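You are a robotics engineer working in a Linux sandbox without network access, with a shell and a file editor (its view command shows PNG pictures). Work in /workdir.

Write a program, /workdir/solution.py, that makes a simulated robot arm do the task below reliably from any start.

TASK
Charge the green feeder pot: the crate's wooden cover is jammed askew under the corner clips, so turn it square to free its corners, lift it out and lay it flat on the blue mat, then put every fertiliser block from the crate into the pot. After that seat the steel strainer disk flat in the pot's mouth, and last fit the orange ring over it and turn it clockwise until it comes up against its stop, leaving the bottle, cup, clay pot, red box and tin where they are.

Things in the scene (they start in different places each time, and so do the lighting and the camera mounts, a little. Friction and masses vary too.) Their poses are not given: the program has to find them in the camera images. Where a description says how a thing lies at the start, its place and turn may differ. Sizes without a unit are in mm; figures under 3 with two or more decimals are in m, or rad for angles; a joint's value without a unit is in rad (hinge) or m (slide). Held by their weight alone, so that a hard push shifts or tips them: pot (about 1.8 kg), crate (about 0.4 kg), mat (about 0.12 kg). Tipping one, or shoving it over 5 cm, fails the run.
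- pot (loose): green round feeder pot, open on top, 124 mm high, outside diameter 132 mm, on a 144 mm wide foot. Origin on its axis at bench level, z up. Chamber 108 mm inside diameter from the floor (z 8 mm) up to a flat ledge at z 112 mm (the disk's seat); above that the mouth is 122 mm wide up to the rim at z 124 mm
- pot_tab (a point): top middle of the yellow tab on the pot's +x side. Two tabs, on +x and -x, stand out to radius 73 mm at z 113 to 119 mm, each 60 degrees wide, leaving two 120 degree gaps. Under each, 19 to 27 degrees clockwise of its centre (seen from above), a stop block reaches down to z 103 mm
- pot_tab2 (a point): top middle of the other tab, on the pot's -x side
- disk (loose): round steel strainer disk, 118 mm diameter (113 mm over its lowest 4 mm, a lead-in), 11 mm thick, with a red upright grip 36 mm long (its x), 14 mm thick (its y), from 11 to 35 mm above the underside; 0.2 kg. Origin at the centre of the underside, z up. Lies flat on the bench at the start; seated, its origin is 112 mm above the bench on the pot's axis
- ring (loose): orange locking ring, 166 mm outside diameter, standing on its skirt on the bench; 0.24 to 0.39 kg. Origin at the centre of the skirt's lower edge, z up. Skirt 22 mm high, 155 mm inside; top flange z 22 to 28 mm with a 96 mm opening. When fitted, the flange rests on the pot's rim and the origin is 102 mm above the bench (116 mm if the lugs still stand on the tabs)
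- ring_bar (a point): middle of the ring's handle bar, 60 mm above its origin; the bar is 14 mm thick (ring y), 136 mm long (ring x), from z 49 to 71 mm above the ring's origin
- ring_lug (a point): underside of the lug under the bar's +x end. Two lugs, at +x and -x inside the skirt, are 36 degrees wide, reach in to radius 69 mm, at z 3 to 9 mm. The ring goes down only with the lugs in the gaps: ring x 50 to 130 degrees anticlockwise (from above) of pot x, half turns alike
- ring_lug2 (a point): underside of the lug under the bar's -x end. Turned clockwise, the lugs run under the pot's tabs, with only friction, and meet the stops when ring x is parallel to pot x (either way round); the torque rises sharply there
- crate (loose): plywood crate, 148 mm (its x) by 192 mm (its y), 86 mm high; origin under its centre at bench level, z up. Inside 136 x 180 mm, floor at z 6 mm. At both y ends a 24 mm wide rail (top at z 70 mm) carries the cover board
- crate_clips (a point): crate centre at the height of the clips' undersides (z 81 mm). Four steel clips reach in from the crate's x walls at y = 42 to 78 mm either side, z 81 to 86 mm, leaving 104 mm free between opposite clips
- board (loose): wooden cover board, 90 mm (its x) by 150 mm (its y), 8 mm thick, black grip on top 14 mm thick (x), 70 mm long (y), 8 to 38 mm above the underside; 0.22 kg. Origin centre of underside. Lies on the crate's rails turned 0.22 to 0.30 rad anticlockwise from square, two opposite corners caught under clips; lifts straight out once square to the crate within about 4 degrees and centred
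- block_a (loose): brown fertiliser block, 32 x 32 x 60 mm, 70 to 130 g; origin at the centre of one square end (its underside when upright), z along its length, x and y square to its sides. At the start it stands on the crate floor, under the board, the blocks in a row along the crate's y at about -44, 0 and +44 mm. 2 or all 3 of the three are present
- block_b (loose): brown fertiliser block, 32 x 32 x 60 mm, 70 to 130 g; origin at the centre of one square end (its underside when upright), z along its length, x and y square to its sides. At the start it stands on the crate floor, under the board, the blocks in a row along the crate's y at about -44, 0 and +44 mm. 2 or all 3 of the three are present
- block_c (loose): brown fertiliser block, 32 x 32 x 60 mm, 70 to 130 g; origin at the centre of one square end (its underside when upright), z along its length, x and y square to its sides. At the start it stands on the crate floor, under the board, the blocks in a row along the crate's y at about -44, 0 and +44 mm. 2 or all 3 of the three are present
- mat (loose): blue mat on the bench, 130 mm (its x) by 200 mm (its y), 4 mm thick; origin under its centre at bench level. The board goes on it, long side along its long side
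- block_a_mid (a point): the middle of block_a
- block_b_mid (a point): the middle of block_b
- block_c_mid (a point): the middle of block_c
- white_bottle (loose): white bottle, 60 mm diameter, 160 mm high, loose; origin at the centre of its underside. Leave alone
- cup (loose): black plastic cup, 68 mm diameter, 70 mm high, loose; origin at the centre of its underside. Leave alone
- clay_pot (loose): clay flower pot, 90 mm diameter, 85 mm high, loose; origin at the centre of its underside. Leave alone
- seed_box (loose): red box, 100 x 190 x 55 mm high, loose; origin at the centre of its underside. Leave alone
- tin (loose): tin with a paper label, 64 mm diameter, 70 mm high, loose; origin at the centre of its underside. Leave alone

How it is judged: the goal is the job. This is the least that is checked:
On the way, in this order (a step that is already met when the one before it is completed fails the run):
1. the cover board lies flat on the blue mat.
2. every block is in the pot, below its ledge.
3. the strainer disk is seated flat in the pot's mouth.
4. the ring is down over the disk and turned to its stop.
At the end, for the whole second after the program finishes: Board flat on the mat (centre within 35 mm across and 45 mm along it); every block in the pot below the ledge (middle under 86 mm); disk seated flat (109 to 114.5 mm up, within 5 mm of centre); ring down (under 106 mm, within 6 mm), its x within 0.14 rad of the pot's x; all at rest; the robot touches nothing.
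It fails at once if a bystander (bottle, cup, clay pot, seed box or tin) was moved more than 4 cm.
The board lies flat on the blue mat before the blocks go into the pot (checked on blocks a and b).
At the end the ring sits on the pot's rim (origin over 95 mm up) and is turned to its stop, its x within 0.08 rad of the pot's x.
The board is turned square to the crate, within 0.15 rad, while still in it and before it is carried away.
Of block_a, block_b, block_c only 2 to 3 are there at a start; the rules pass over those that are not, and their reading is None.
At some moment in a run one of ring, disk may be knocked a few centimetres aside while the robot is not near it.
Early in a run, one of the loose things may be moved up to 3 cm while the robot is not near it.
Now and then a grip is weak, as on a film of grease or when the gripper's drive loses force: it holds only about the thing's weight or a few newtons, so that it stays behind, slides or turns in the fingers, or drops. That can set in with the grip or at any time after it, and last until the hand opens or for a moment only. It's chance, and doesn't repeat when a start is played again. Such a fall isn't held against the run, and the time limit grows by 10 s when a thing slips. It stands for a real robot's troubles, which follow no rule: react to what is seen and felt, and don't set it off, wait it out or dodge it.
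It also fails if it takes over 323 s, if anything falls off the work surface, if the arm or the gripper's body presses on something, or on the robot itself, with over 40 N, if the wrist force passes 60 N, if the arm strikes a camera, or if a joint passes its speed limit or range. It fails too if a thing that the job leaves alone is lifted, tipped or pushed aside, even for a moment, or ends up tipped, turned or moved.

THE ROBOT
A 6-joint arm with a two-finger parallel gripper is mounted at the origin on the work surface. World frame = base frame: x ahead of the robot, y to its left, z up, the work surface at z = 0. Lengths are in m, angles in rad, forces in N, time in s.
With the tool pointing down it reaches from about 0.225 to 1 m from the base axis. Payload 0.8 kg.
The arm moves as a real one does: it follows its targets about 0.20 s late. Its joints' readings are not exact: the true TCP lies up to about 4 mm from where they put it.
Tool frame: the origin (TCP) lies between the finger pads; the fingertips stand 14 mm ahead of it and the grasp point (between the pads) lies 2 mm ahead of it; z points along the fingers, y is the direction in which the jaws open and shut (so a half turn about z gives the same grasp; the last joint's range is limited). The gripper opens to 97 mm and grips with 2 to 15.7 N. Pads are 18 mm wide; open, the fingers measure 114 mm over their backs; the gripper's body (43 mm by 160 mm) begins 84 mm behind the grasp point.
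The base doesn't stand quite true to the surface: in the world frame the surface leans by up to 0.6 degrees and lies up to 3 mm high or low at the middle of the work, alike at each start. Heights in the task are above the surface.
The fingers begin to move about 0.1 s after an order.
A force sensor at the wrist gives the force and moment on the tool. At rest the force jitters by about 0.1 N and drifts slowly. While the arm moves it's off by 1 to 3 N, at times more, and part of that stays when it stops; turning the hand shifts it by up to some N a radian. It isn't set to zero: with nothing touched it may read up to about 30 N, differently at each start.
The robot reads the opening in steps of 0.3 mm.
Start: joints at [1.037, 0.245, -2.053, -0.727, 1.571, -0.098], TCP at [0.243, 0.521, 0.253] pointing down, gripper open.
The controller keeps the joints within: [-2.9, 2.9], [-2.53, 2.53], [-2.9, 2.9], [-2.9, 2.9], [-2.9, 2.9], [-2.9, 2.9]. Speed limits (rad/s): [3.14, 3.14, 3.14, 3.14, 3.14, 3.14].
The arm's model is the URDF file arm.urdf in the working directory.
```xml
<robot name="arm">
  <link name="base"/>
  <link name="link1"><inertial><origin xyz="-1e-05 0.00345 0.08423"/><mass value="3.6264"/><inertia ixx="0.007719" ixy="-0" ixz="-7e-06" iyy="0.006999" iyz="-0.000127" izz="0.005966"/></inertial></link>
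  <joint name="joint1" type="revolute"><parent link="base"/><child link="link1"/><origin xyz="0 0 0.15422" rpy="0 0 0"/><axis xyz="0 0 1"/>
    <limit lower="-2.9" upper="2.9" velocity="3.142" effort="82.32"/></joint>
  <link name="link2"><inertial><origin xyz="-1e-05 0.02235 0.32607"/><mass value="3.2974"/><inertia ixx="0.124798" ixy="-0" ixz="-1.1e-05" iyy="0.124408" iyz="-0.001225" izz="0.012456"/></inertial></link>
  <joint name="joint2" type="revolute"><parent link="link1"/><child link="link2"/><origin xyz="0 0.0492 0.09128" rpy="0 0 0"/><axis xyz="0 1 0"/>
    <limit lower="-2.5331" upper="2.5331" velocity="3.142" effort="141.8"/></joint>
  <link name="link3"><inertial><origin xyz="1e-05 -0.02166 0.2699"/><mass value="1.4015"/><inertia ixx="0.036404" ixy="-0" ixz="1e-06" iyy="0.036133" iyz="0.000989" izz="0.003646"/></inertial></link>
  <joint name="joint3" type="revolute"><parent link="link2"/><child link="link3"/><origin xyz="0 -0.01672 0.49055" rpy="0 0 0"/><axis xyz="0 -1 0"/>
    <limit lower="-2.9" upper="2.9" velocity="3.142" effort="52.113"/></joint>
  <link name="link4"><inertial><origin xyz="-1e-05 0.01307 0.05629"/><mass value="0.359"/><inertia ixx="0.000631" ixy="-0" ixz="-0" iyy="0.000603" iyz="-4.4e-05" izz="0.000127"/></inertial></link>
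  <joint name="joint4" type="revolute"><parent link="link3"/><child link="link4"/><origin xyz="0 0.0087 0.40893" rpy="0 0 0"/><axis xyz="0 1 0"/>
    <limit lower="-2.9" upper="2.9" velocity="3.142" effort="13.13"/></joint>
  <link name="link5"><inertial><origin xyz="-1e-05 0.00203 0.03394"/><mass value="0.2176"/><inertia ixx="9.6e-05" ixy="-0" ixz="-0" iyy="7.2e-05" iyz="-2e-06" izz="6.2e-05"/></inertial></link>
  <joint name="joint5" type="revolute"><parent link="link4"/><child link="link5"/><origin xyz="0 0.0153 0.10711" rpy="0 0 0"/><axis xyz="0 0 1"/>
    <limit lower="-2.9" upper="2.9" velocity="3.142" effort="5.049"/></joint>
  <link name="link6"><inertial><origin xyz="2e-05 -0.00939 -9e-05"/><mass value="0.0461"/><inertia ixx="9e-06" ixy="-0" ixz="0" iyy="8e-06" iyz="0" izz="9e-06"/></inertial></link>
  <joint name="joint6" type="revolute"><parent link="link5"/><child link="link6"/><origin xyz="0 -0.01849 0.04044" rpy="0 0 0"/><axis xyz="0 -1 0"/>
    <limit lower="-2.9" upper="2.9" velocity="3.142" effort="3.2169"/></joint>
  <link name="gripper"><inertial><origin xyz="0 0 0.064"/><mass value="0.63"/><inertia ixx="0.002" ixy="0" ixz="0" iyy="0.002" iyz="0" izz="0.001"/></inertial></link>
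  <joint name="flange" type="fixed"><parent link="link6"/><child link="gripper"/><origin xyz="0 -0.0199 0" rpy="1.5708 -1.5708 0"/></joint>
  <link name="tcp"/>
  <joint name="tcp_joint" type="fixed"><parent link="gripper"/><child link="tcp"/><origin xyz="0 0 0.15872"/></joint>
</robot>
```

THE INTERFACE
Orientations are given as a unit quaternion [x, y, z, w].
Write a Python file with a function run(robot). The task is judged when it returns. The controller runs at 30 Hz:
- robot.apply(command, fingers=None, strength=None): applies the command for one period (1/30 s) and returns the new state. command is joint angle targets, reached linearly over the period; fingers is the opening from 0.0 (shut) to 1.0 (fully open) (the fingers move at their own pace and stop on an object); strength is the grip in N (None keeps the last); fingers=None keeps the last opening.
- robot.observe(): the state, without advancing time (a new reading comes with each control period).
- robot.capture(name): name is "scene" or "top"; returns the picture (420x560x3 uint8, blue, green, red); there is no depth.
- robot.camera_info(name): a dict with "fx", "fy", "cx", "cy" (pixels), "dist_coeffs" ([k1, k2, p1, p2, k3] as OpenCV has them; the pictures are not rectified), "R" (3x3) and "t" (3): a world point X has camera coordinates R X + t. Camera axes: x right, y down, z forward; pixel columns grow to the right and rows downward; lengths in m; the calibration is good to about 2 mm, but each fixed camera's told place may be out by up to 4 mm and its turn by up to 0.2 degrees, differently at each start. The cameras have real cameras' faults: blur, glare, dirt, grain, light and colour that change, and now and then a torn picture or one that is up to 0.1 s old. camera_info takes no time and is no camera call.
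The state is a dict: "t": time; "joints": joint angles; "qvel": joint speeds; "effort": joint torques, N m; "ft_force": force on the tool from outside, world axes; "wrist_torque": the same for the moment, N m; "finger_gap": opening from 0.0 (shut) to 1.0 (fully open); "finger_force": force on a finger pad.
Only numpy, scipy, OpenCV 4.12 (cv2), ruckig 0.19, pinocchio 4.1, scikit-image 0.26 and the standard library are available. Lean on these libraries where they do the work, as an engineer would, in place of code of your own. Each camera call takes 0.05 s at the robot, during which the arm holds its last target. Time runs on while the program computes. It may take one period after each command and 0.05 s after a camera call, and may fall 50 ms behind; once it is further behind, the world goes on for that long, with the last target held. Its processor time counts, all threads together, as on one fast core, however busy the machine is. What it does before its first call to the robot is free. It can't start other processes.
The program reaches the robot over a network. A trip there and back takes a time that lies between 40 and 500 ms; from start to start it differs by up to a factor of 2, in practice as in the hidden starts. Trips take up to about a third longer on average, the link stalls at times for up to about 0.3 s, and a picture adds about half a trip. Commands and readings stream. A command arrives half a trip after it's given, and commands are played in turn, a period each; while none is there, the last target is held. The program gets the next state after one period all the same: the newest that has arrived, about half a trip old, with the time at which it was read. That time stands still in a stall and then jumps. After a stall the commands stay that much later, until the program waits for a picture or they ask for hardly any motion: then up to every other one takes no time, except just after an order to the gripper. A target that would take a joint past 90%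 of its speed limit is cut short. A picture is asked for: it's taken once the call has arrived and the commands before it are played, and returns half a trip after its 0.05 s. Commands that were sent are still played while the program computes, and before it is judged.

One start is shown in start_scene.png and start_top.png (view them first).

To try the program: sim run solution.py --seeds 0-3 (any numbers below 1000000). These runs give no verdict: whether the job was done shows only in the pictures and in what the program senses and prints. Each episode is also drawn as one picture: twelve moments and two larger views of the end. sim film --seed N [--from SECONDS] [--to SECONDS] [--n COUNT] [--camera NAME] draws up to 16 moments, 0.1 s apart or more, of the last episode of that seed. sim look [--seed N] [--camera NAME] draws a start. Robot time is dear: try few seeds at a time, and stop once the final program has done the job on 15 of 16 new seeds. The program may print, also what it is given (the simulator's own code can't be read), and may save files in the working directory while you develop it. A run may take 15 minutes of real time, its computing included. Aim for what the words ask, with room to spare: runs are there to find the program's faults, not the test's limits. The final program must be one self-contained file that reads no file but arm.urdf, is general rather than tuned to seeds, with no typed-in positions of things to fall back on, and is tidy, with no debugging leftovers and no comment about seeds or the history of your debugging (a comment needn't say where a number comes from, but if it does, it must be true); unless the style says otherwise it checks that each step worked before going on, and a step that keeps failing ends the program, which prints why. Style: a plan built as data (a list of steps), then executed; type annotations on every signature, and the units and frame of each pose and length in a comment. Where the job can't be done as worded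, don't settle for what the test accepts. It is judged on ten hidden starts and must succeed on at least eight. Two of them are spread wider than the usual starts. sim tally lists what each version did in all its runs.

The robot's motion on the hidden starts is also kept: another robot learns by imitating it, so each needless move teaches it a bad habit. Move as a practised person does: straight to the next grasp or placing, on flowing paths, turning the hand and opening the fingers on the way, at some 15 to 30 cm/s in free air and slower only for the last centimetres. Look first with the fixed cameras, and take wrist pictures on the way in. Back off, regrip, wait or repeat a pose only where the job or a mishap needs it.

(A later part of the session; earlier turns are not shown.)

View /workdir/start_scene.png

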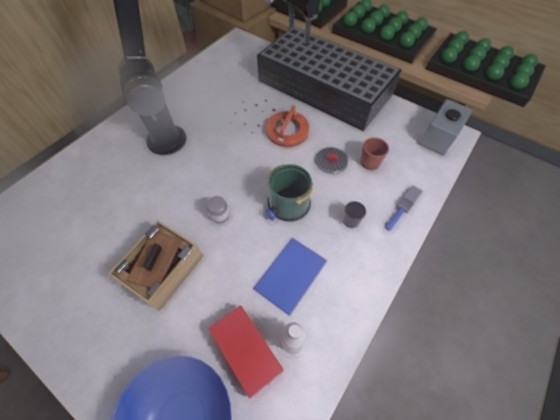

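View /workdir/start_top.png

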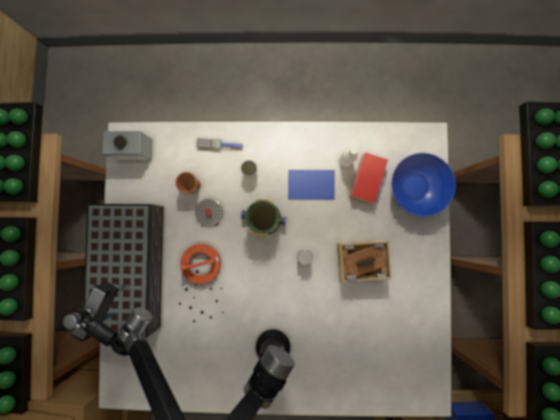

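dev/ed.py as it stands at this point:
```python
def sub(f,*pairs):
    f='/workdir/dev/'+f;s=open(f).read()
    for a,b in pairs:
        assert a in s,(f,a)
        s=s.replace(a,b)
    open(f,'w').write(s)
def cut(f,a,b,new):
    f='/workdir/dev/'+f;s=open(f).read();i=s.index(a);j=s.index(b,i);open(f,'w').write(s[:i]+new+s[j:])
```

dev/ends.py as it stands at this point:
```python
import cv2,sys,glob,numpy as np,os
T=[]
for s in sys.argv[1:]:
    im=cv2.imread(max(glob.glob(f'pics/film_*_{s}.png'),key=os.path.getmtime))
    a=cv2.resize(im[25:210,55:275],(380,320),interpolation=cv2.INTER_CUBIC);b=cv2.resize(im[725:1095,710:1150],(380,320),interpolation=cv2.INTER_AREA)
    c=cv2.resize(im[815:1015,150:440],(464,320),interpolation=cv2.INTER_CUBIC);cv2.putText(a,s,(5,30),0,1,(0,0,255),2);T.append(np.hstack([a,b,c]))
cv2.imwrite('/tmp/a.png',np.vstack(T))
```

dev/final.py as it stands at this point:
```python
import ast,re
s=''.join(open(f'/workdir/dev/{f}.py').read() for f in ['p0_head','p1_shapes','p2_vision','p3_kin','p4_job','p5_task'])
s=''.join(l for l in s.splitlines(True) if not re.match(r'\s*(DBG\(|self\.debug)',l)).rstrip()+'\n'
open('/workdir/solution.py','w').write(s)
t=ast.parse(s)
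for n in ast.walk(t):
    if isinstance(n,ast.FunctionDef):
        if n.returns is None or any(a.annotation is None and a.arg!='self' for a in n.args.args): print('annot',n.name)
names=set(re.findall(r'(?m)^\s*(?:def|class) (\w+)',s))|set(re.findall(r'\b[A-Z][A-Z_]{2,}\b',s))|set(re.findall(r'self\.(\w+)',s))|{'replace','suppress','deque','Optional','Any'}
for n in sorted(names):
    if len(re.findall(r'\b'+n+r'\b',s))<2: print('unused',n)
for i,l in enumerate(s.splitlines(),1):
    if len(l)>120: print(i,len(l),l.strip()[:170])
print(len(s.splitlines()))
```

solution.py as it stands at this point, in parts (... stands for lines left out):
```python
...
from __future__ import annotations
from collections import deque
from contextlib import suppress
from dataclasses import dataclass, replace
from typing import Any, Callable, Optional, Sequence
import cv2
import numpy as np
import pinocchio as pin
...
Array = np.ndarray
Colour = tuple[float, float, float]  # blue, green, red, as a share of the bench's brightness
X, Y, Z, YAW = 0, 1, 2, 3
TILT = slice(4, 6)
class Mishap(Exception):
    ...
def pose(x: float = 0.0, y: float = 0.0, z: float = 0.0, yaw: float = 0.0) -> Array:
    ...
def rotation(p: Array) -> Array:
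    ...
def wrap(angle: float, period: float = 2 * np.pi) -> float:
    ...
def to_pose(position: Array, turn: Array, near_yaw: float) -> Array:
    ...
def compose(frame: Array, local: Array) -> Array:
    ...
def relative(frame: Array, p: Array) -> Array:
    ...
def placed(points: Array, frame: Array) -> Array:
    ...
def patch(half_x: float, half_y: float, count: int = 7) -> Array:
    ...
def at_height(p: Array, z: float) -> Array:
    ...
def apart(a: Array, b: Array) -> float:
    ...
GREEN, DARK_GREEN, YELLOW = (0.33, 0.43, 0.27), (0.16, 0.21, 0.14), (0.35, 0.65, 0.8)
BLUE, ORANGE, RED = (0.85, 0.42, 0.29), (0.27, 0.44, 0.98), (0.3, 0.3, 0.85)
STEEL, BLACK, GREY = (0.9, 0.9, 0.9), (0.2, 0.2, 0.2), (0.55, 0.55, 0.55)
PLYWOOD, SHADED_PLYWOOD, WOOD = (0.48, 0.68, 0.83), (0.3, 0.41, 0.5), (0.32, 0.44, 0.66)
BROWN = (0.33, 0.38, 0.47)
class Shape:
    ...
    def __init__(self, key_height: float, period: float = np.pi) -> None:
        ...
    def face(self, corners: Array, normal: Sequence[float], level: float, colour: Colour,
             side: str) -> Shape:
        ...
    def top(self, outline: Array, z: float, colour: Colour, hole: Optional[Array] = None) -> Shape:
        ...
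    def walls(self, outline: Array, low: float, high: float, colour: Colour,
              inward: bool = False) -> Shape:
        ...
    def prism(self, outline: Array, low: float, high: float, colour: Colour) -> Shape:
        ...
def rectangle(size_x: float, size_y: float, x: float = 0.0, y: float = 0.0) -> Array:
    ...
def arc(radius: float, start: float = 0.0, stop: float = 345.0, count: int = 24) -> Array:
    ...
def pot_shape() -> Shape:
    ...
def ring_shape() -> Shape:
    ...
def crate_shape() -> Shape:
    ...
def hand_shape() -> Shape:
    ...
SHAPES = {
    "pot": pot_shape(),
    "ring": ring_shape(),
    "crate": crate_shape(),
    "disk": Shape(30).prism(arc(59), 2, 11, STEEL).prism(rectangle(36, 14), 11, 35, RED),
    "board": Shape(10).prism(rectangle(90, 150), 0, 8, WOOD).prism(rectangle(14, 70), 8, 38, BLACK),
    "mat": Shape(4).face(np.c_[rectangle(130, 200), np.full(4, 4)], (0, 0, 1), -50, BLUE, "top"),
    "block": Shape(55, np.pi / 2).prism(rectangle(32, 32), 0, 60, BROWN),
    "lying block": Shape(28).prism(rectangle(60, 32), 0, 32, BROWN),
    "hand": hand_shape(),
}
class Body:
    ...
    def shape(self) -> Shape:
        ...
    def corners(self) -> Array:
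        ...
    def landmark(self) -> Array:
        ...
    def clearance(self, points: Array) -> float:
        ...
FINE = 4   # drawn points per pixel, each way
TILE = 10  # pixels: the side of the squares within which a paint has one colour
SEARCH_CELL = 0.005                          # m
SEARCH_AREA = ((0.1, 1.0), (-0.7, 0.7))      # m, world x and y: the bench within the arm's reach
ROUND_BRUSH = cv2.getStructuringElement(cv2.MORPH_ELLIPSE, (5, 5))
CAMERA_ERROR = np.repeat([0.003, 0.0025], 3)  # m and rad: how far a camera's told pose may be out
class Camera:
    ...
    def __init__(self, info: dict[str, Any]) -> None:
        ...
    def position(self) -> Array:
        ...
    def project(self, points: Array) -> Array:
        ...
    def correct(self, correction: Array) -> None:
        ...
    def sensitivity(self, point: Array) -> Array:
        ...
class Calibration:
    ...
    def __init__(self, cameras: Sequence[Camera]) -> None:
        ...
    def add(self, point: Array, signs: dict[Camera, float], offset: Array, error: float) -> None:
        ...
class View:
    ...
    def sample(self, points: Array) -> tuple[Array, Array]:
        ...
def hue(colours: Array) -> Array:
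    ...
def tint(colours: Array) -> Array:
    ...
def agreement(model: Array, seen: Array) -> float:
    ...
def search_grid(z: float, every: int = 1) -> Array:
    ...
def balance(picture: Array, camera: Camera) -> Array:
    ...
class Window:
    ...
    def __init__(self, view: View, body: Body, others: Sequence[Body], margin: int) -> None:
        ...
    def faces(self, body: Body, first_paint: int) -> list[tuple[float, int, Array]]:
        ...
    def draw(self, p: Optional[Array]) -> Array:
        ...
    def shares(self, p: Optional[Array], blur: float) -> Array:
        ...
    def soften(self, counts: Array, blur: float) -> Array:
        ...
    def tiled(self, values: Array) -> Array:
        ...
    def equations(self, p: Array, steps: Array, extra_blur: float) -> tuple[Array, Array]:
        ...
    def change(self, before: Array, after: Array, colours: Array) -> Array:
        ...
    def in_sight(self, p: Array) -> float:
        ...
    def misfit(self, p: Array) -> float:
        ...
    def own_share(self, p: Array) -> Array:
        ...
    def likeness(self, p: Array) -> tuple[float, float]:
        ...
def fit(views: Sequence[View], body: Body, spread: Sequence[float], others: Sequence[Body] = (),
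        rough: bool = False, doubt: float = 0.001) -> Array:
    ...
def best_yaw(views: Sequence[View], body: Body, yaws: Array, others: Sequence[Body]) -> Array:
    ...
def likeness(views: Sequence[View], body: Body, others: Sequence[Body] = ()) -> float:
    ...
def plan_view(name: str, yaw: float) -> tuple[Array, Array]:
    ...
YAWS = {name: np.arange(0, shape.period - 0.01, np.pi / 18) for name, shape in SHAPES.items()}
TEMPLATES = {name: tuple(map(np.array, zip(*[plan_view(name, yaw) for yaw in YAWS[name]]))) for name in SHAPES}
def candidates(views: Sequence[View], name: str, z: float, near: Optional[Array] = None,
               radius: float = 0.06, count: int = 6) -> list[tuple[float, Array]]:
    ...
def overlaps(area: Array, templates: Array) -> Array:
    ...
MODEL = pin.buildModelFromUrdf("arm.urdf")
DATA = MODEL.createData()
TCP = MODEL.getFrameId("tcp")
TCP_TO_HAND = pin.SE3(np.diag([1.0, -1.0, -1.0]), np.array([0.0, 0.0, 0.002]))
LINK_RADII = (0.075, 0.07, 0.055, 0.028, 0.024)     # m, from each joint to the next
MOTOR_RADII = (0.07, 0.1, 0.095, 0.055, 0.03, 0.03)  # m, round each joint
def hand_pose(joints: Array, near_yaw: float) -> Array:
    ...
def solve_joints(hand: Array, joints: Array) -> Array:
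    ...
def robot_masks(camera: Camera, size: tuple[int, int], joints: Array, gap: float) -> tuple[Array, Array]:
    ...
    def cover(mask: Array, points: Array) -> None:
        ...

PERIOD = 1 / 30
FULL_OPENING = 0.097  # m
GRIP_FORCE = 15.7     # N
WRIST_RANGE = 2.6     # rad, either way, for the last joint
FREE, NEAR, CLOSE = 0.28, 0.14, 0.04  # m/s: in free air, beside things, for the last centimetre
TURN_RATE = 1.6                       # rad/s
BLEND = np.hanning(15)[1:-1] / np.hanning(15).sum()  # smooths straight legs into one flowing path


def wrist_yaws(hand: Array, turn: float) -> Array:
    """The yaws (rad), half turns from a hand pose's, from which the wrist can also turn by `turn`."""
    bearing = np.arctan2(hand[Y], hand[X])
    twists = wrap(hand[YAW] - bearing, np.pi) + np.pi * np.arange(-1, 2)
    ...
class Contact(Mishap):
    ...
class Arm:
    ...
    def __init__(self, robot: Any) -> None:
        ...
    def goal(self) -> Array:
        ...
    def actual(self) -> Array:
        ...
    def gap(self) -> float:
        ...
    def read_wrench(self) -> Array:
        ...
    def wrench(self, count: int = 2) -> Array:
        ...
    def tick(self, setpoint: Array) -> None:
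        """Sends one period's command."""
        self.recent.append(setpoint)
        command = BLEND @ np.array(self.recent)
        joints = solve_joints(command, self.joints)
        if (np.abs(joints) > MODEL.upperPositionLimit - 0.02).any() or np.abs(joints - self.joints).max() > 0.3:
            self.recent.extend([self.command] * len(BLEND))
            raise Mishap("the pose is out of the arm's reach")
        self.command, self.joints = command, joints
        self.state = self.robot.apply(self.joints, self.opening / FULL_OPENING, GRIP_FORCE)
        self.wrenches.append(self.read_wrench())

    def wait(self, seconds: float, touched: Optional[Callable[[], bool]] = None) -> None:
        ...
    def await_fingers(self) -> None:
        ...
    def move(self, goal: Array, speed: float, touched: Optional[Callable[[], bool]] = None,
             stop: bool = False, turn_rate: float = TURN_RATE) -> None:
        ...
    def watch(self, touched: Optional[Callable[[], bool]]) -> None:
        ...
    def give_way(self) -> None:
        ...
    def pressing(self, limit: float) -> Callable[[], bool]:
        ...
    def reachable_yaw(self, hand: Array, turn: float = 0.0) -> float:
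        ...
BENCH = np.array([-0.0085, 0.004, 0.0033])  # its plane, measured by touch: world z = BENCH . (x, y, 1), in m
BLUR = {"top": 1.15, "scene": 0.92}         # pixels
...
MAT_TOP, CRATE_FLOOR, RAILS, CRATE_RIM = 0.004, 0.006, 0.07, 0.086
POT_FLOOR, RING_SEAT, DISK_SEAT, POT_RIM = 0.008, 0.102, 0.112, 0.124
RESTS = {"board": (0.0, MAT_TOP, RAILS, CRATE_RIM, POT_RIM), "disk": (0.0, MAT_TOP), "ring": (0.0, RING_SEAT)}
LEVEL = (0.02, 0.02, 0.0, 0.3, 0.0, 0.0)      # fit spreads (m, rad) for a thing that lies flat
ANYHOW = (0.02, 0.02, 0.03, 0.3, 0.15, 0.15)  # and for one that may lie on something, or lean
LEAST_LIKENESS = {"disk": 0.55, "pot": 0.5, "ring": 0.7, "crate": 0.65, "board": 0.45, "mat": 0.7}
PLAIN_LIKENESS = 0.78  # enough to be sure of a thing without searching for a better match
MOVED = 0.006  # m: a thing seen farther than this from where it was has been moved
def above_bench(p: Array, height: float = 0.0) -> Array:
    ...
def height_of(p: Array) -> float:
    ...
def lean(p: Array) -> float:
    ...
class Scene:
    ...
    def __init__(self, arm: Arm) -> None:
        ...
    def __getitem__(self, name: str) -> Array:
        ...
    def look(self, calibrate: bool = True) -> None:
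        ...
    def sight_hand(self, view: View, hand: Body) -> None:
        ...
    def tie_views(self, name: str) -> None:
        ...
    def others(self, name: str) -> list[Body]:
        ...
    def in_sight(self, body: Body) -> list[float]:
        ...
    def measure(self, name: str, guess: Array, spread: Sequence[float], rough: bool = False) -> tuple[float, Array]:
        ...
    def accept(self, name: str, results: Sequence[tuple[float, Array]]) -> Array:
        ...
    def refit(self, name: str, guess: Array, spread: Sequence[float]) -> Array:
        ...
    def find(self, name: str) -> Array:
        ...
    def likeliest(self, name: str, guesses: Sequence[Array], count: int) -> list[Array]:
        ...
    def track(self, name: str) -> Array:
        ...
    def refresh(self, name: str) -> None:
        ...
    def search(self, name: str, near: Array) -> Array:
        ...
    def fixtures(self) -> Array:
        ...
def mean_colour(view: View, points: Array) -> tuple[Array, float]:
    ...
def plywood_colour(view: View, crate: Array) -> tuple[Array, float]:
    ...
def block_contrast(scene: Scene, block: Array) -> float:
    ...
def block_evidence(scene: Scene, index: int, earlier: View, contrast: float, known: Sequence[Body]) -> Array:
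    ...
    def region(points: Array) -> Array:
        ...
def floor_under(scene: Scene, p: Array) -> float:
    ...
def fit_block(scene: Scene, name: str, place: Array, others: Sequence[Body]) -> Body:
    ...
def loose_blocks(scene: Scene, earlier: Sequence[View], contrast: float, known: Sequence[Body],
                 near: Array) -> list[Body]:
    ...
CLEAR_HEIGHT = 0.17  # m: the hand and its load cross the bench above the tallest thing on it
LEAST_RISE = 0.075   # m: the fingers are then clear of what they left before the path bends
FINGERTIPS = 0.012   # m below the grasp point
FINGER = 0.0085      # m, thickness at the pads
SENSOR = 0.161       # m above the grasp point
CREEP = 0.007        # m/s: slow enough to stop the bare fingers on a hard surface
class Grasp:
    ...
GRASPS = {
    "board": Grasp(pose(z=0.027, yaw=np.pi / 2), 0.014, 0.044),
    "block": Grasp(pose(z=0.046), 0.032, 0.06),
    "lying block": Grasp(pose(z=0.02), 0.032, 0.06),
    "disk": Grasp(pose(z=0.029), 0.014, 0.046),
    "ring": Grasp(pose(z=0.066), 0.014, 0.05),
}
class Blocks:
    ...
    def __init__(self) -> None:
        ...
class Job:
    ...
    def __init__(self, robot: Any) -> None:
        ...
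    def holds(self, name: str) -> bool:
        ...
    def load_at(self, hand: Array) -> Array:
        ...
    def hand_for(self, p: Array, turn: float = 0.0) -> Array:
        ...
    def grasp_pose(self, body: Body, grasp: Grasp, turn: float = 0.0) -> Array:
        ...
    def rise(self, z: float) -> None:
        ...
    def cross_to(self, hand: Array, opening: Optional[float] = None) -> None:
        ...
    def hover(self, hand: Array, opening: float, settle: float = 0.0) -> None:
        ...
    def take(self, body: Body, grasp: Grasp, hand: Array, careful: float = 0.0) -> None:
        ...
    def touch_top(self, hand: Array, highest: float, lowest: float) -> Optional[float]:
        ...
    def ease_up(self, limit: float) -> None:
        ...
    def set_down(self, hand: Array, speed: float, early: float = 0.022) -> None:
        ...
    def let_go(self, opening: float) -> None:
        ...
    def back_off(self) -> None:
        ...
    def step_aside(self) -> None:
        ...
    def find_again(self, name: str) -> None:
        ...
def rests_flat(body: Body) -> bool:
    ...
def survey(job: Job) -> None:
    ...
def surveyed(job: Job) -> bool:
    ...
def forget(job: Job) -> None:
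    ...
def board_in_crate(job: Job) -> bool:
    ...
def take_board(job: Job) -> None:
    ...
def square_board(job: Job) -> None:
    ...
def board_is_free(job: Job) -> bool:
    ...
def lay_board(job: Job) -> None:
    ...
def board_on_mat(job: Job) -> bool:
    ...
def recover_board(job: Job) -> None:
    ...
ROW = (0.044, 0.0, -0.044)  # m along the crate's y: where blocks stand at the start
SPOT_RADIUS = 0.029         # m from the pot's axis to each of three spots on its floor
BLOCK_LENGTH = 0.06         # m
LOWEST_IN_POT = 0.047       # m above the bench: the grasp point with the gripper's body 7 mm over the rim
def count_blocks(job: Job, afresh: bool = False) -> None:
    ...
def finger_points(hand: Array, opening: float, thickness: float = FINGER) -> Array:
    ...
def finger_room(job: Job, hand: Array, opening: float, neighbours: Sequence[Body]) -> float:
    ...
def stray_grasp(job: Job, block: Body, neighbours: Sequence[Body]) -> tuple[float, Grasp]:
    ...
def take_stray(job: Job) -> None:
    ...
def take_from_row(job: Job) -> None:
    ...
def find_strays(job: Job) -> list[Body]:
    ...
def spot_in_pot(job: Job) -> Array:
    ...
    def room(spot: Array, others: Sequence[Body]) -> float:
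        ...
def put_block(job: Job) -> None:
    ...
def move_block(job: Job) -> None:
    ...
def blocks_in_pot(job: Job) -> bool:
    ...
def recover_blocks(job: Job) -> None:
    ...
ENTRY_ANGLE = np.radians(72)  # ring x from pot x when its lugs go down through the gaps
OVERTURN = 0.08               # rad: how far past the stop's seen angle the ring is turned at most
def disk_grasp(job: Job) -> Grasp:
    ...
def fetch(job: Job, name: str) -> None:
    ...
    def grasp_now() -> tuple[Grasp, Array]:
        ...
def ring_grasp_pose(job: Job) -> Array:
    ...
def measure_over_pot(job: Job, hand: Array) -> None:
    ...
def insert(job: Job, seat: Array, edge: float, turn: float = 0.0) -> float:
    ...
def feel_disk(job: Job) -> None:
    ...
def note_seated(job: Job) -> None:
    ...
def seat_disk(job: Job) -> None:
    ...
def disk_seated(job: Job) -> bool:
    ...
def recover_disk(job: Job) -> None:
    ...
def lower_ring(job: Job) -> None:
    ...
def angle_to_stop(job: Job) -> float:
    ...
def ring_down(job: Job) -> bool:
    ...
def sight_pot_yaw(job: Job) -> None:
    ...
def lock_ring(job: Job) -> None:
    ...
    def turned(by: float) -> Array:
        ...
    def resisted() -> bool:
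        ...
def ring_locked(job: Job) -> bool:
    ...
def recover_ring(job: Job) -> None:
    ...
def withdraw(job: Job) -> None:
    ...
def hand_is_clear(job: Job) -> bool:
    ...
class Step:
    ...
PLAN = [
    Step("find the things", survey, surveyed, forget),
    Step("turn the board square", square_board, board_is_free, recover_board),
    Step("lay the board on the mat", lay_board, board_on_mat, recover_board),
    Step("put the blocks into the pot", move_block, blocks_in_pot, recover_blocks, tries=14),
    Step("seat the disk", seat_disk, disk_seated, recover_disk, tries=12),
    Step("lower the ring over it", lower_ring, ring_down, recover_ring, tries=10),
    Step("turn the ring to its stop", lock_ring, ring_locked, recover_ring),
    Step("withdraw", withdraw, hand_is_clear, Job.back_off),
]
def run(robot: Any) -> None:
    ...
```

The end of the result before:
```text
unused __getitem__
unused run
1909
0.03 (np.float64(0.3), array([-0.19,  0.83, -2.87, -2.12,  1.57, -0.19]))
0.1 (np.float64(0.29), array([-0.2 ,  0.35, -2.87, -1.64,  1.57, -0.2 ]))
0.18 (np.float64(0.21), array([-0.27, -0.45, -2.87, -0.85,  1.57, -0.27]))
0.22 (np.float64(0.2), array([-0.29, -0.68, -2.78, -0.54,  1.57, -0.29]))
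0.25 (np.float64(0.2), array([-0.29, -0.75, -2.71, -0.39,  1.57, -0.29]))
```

```bash
cd /workdir; cat > /tmp/e.py <<'E'
import sys;sys.path.insert(0,'/workdir/dev')
from ed import *
cut('p3_kin.py','''        if (np.abs(joints) > MODEL''','    def wait(','''        stride = np.abs(joints - self.joints).max()
        if (np.abs(joints) > MODEL.upperPositionLimit - 0.02).any() or stride > 0.5:
            self.recent.extend([self.command] * len(BLEND))
            raise Mishap("the pose is out of the arm's reach")
        for target in np.linspace(self.joints, joints, int(stride / (JOINT_RATE * PERIOD)) + 2)[1:]:
            self.state = self.robot.apply(target, self.opening / FULL_OPENING, GRIP_FORCE)
            self.wrenches.append(self.read_wrench())
        self.command, self.joints = command, joints

''')
sub('p3_kin.py',('''"""Sends one period's command."""''','''"""Sends one period's command, or spreads it over more if a joint would be too fast."""'''),
('BLEND = np','JOINT_RATE = 2.4                      # rad/s, at most\nBLEND = np'))
E
python /tmp/e.py; python dev/final.py | tail -3; md5sum solution.py; sim run solution.py --seeds 200-203 | grep -v drawn; python dev/ends.py 200 201 202 203
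```

View /tmp/a.png

```text
unused __getitem__
unused run
1912
61f3866ab0d55b1f4bf01fade380e570  solution.py
seed 200: ran (81.76 s, 4.58 s of it while the program computed)
  peaks (forces smoothed over 0.04 s; joint_speed as a share of its limit): {'wrist_N': 27.51, 'joint_speed': 0.41}
  printed:
    34.8 s, seat the disk: it slipped out of the fingers
    55.2 s, lower the ring over it: the ring did not go all the way down
    66.1 s, turn the ring to its stop: the ring is not at its stop
    71.5 s, turn the ring to its stop: the ring is not at its stop
    Done: the pot is charged and locked.
seed 201: ran (62.19 s, 1.82 s of it while the program computed)
  peaks (forces smoothed over 0.04 s; joint_speed as a share of its limit): {'wrist_N': 6.99, 'joint_speed': 0.57}
  printed:
    Done: the pot is charged and locked.
seed 202: ran (54.93 s, 1.62 s of it while the program computed)
  peaks (forces smoothed over 0.04 s; joint_speed as a share of its limit): {'wrist_N': 6.54, 'joint_speed': 0.68}
  printed:
    Done: the pot is charged and locked.
seed 203: ran (65.67 s, 2.52 s of it while the program computed)
  peaks (forces smoothed over 0.04 s; joint_speed as a share of its limit): {'wrist_N': 6.97, 'joint_speed': 0.63}
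  printed:
    Done: the pot is charged and locked.
4 run
```

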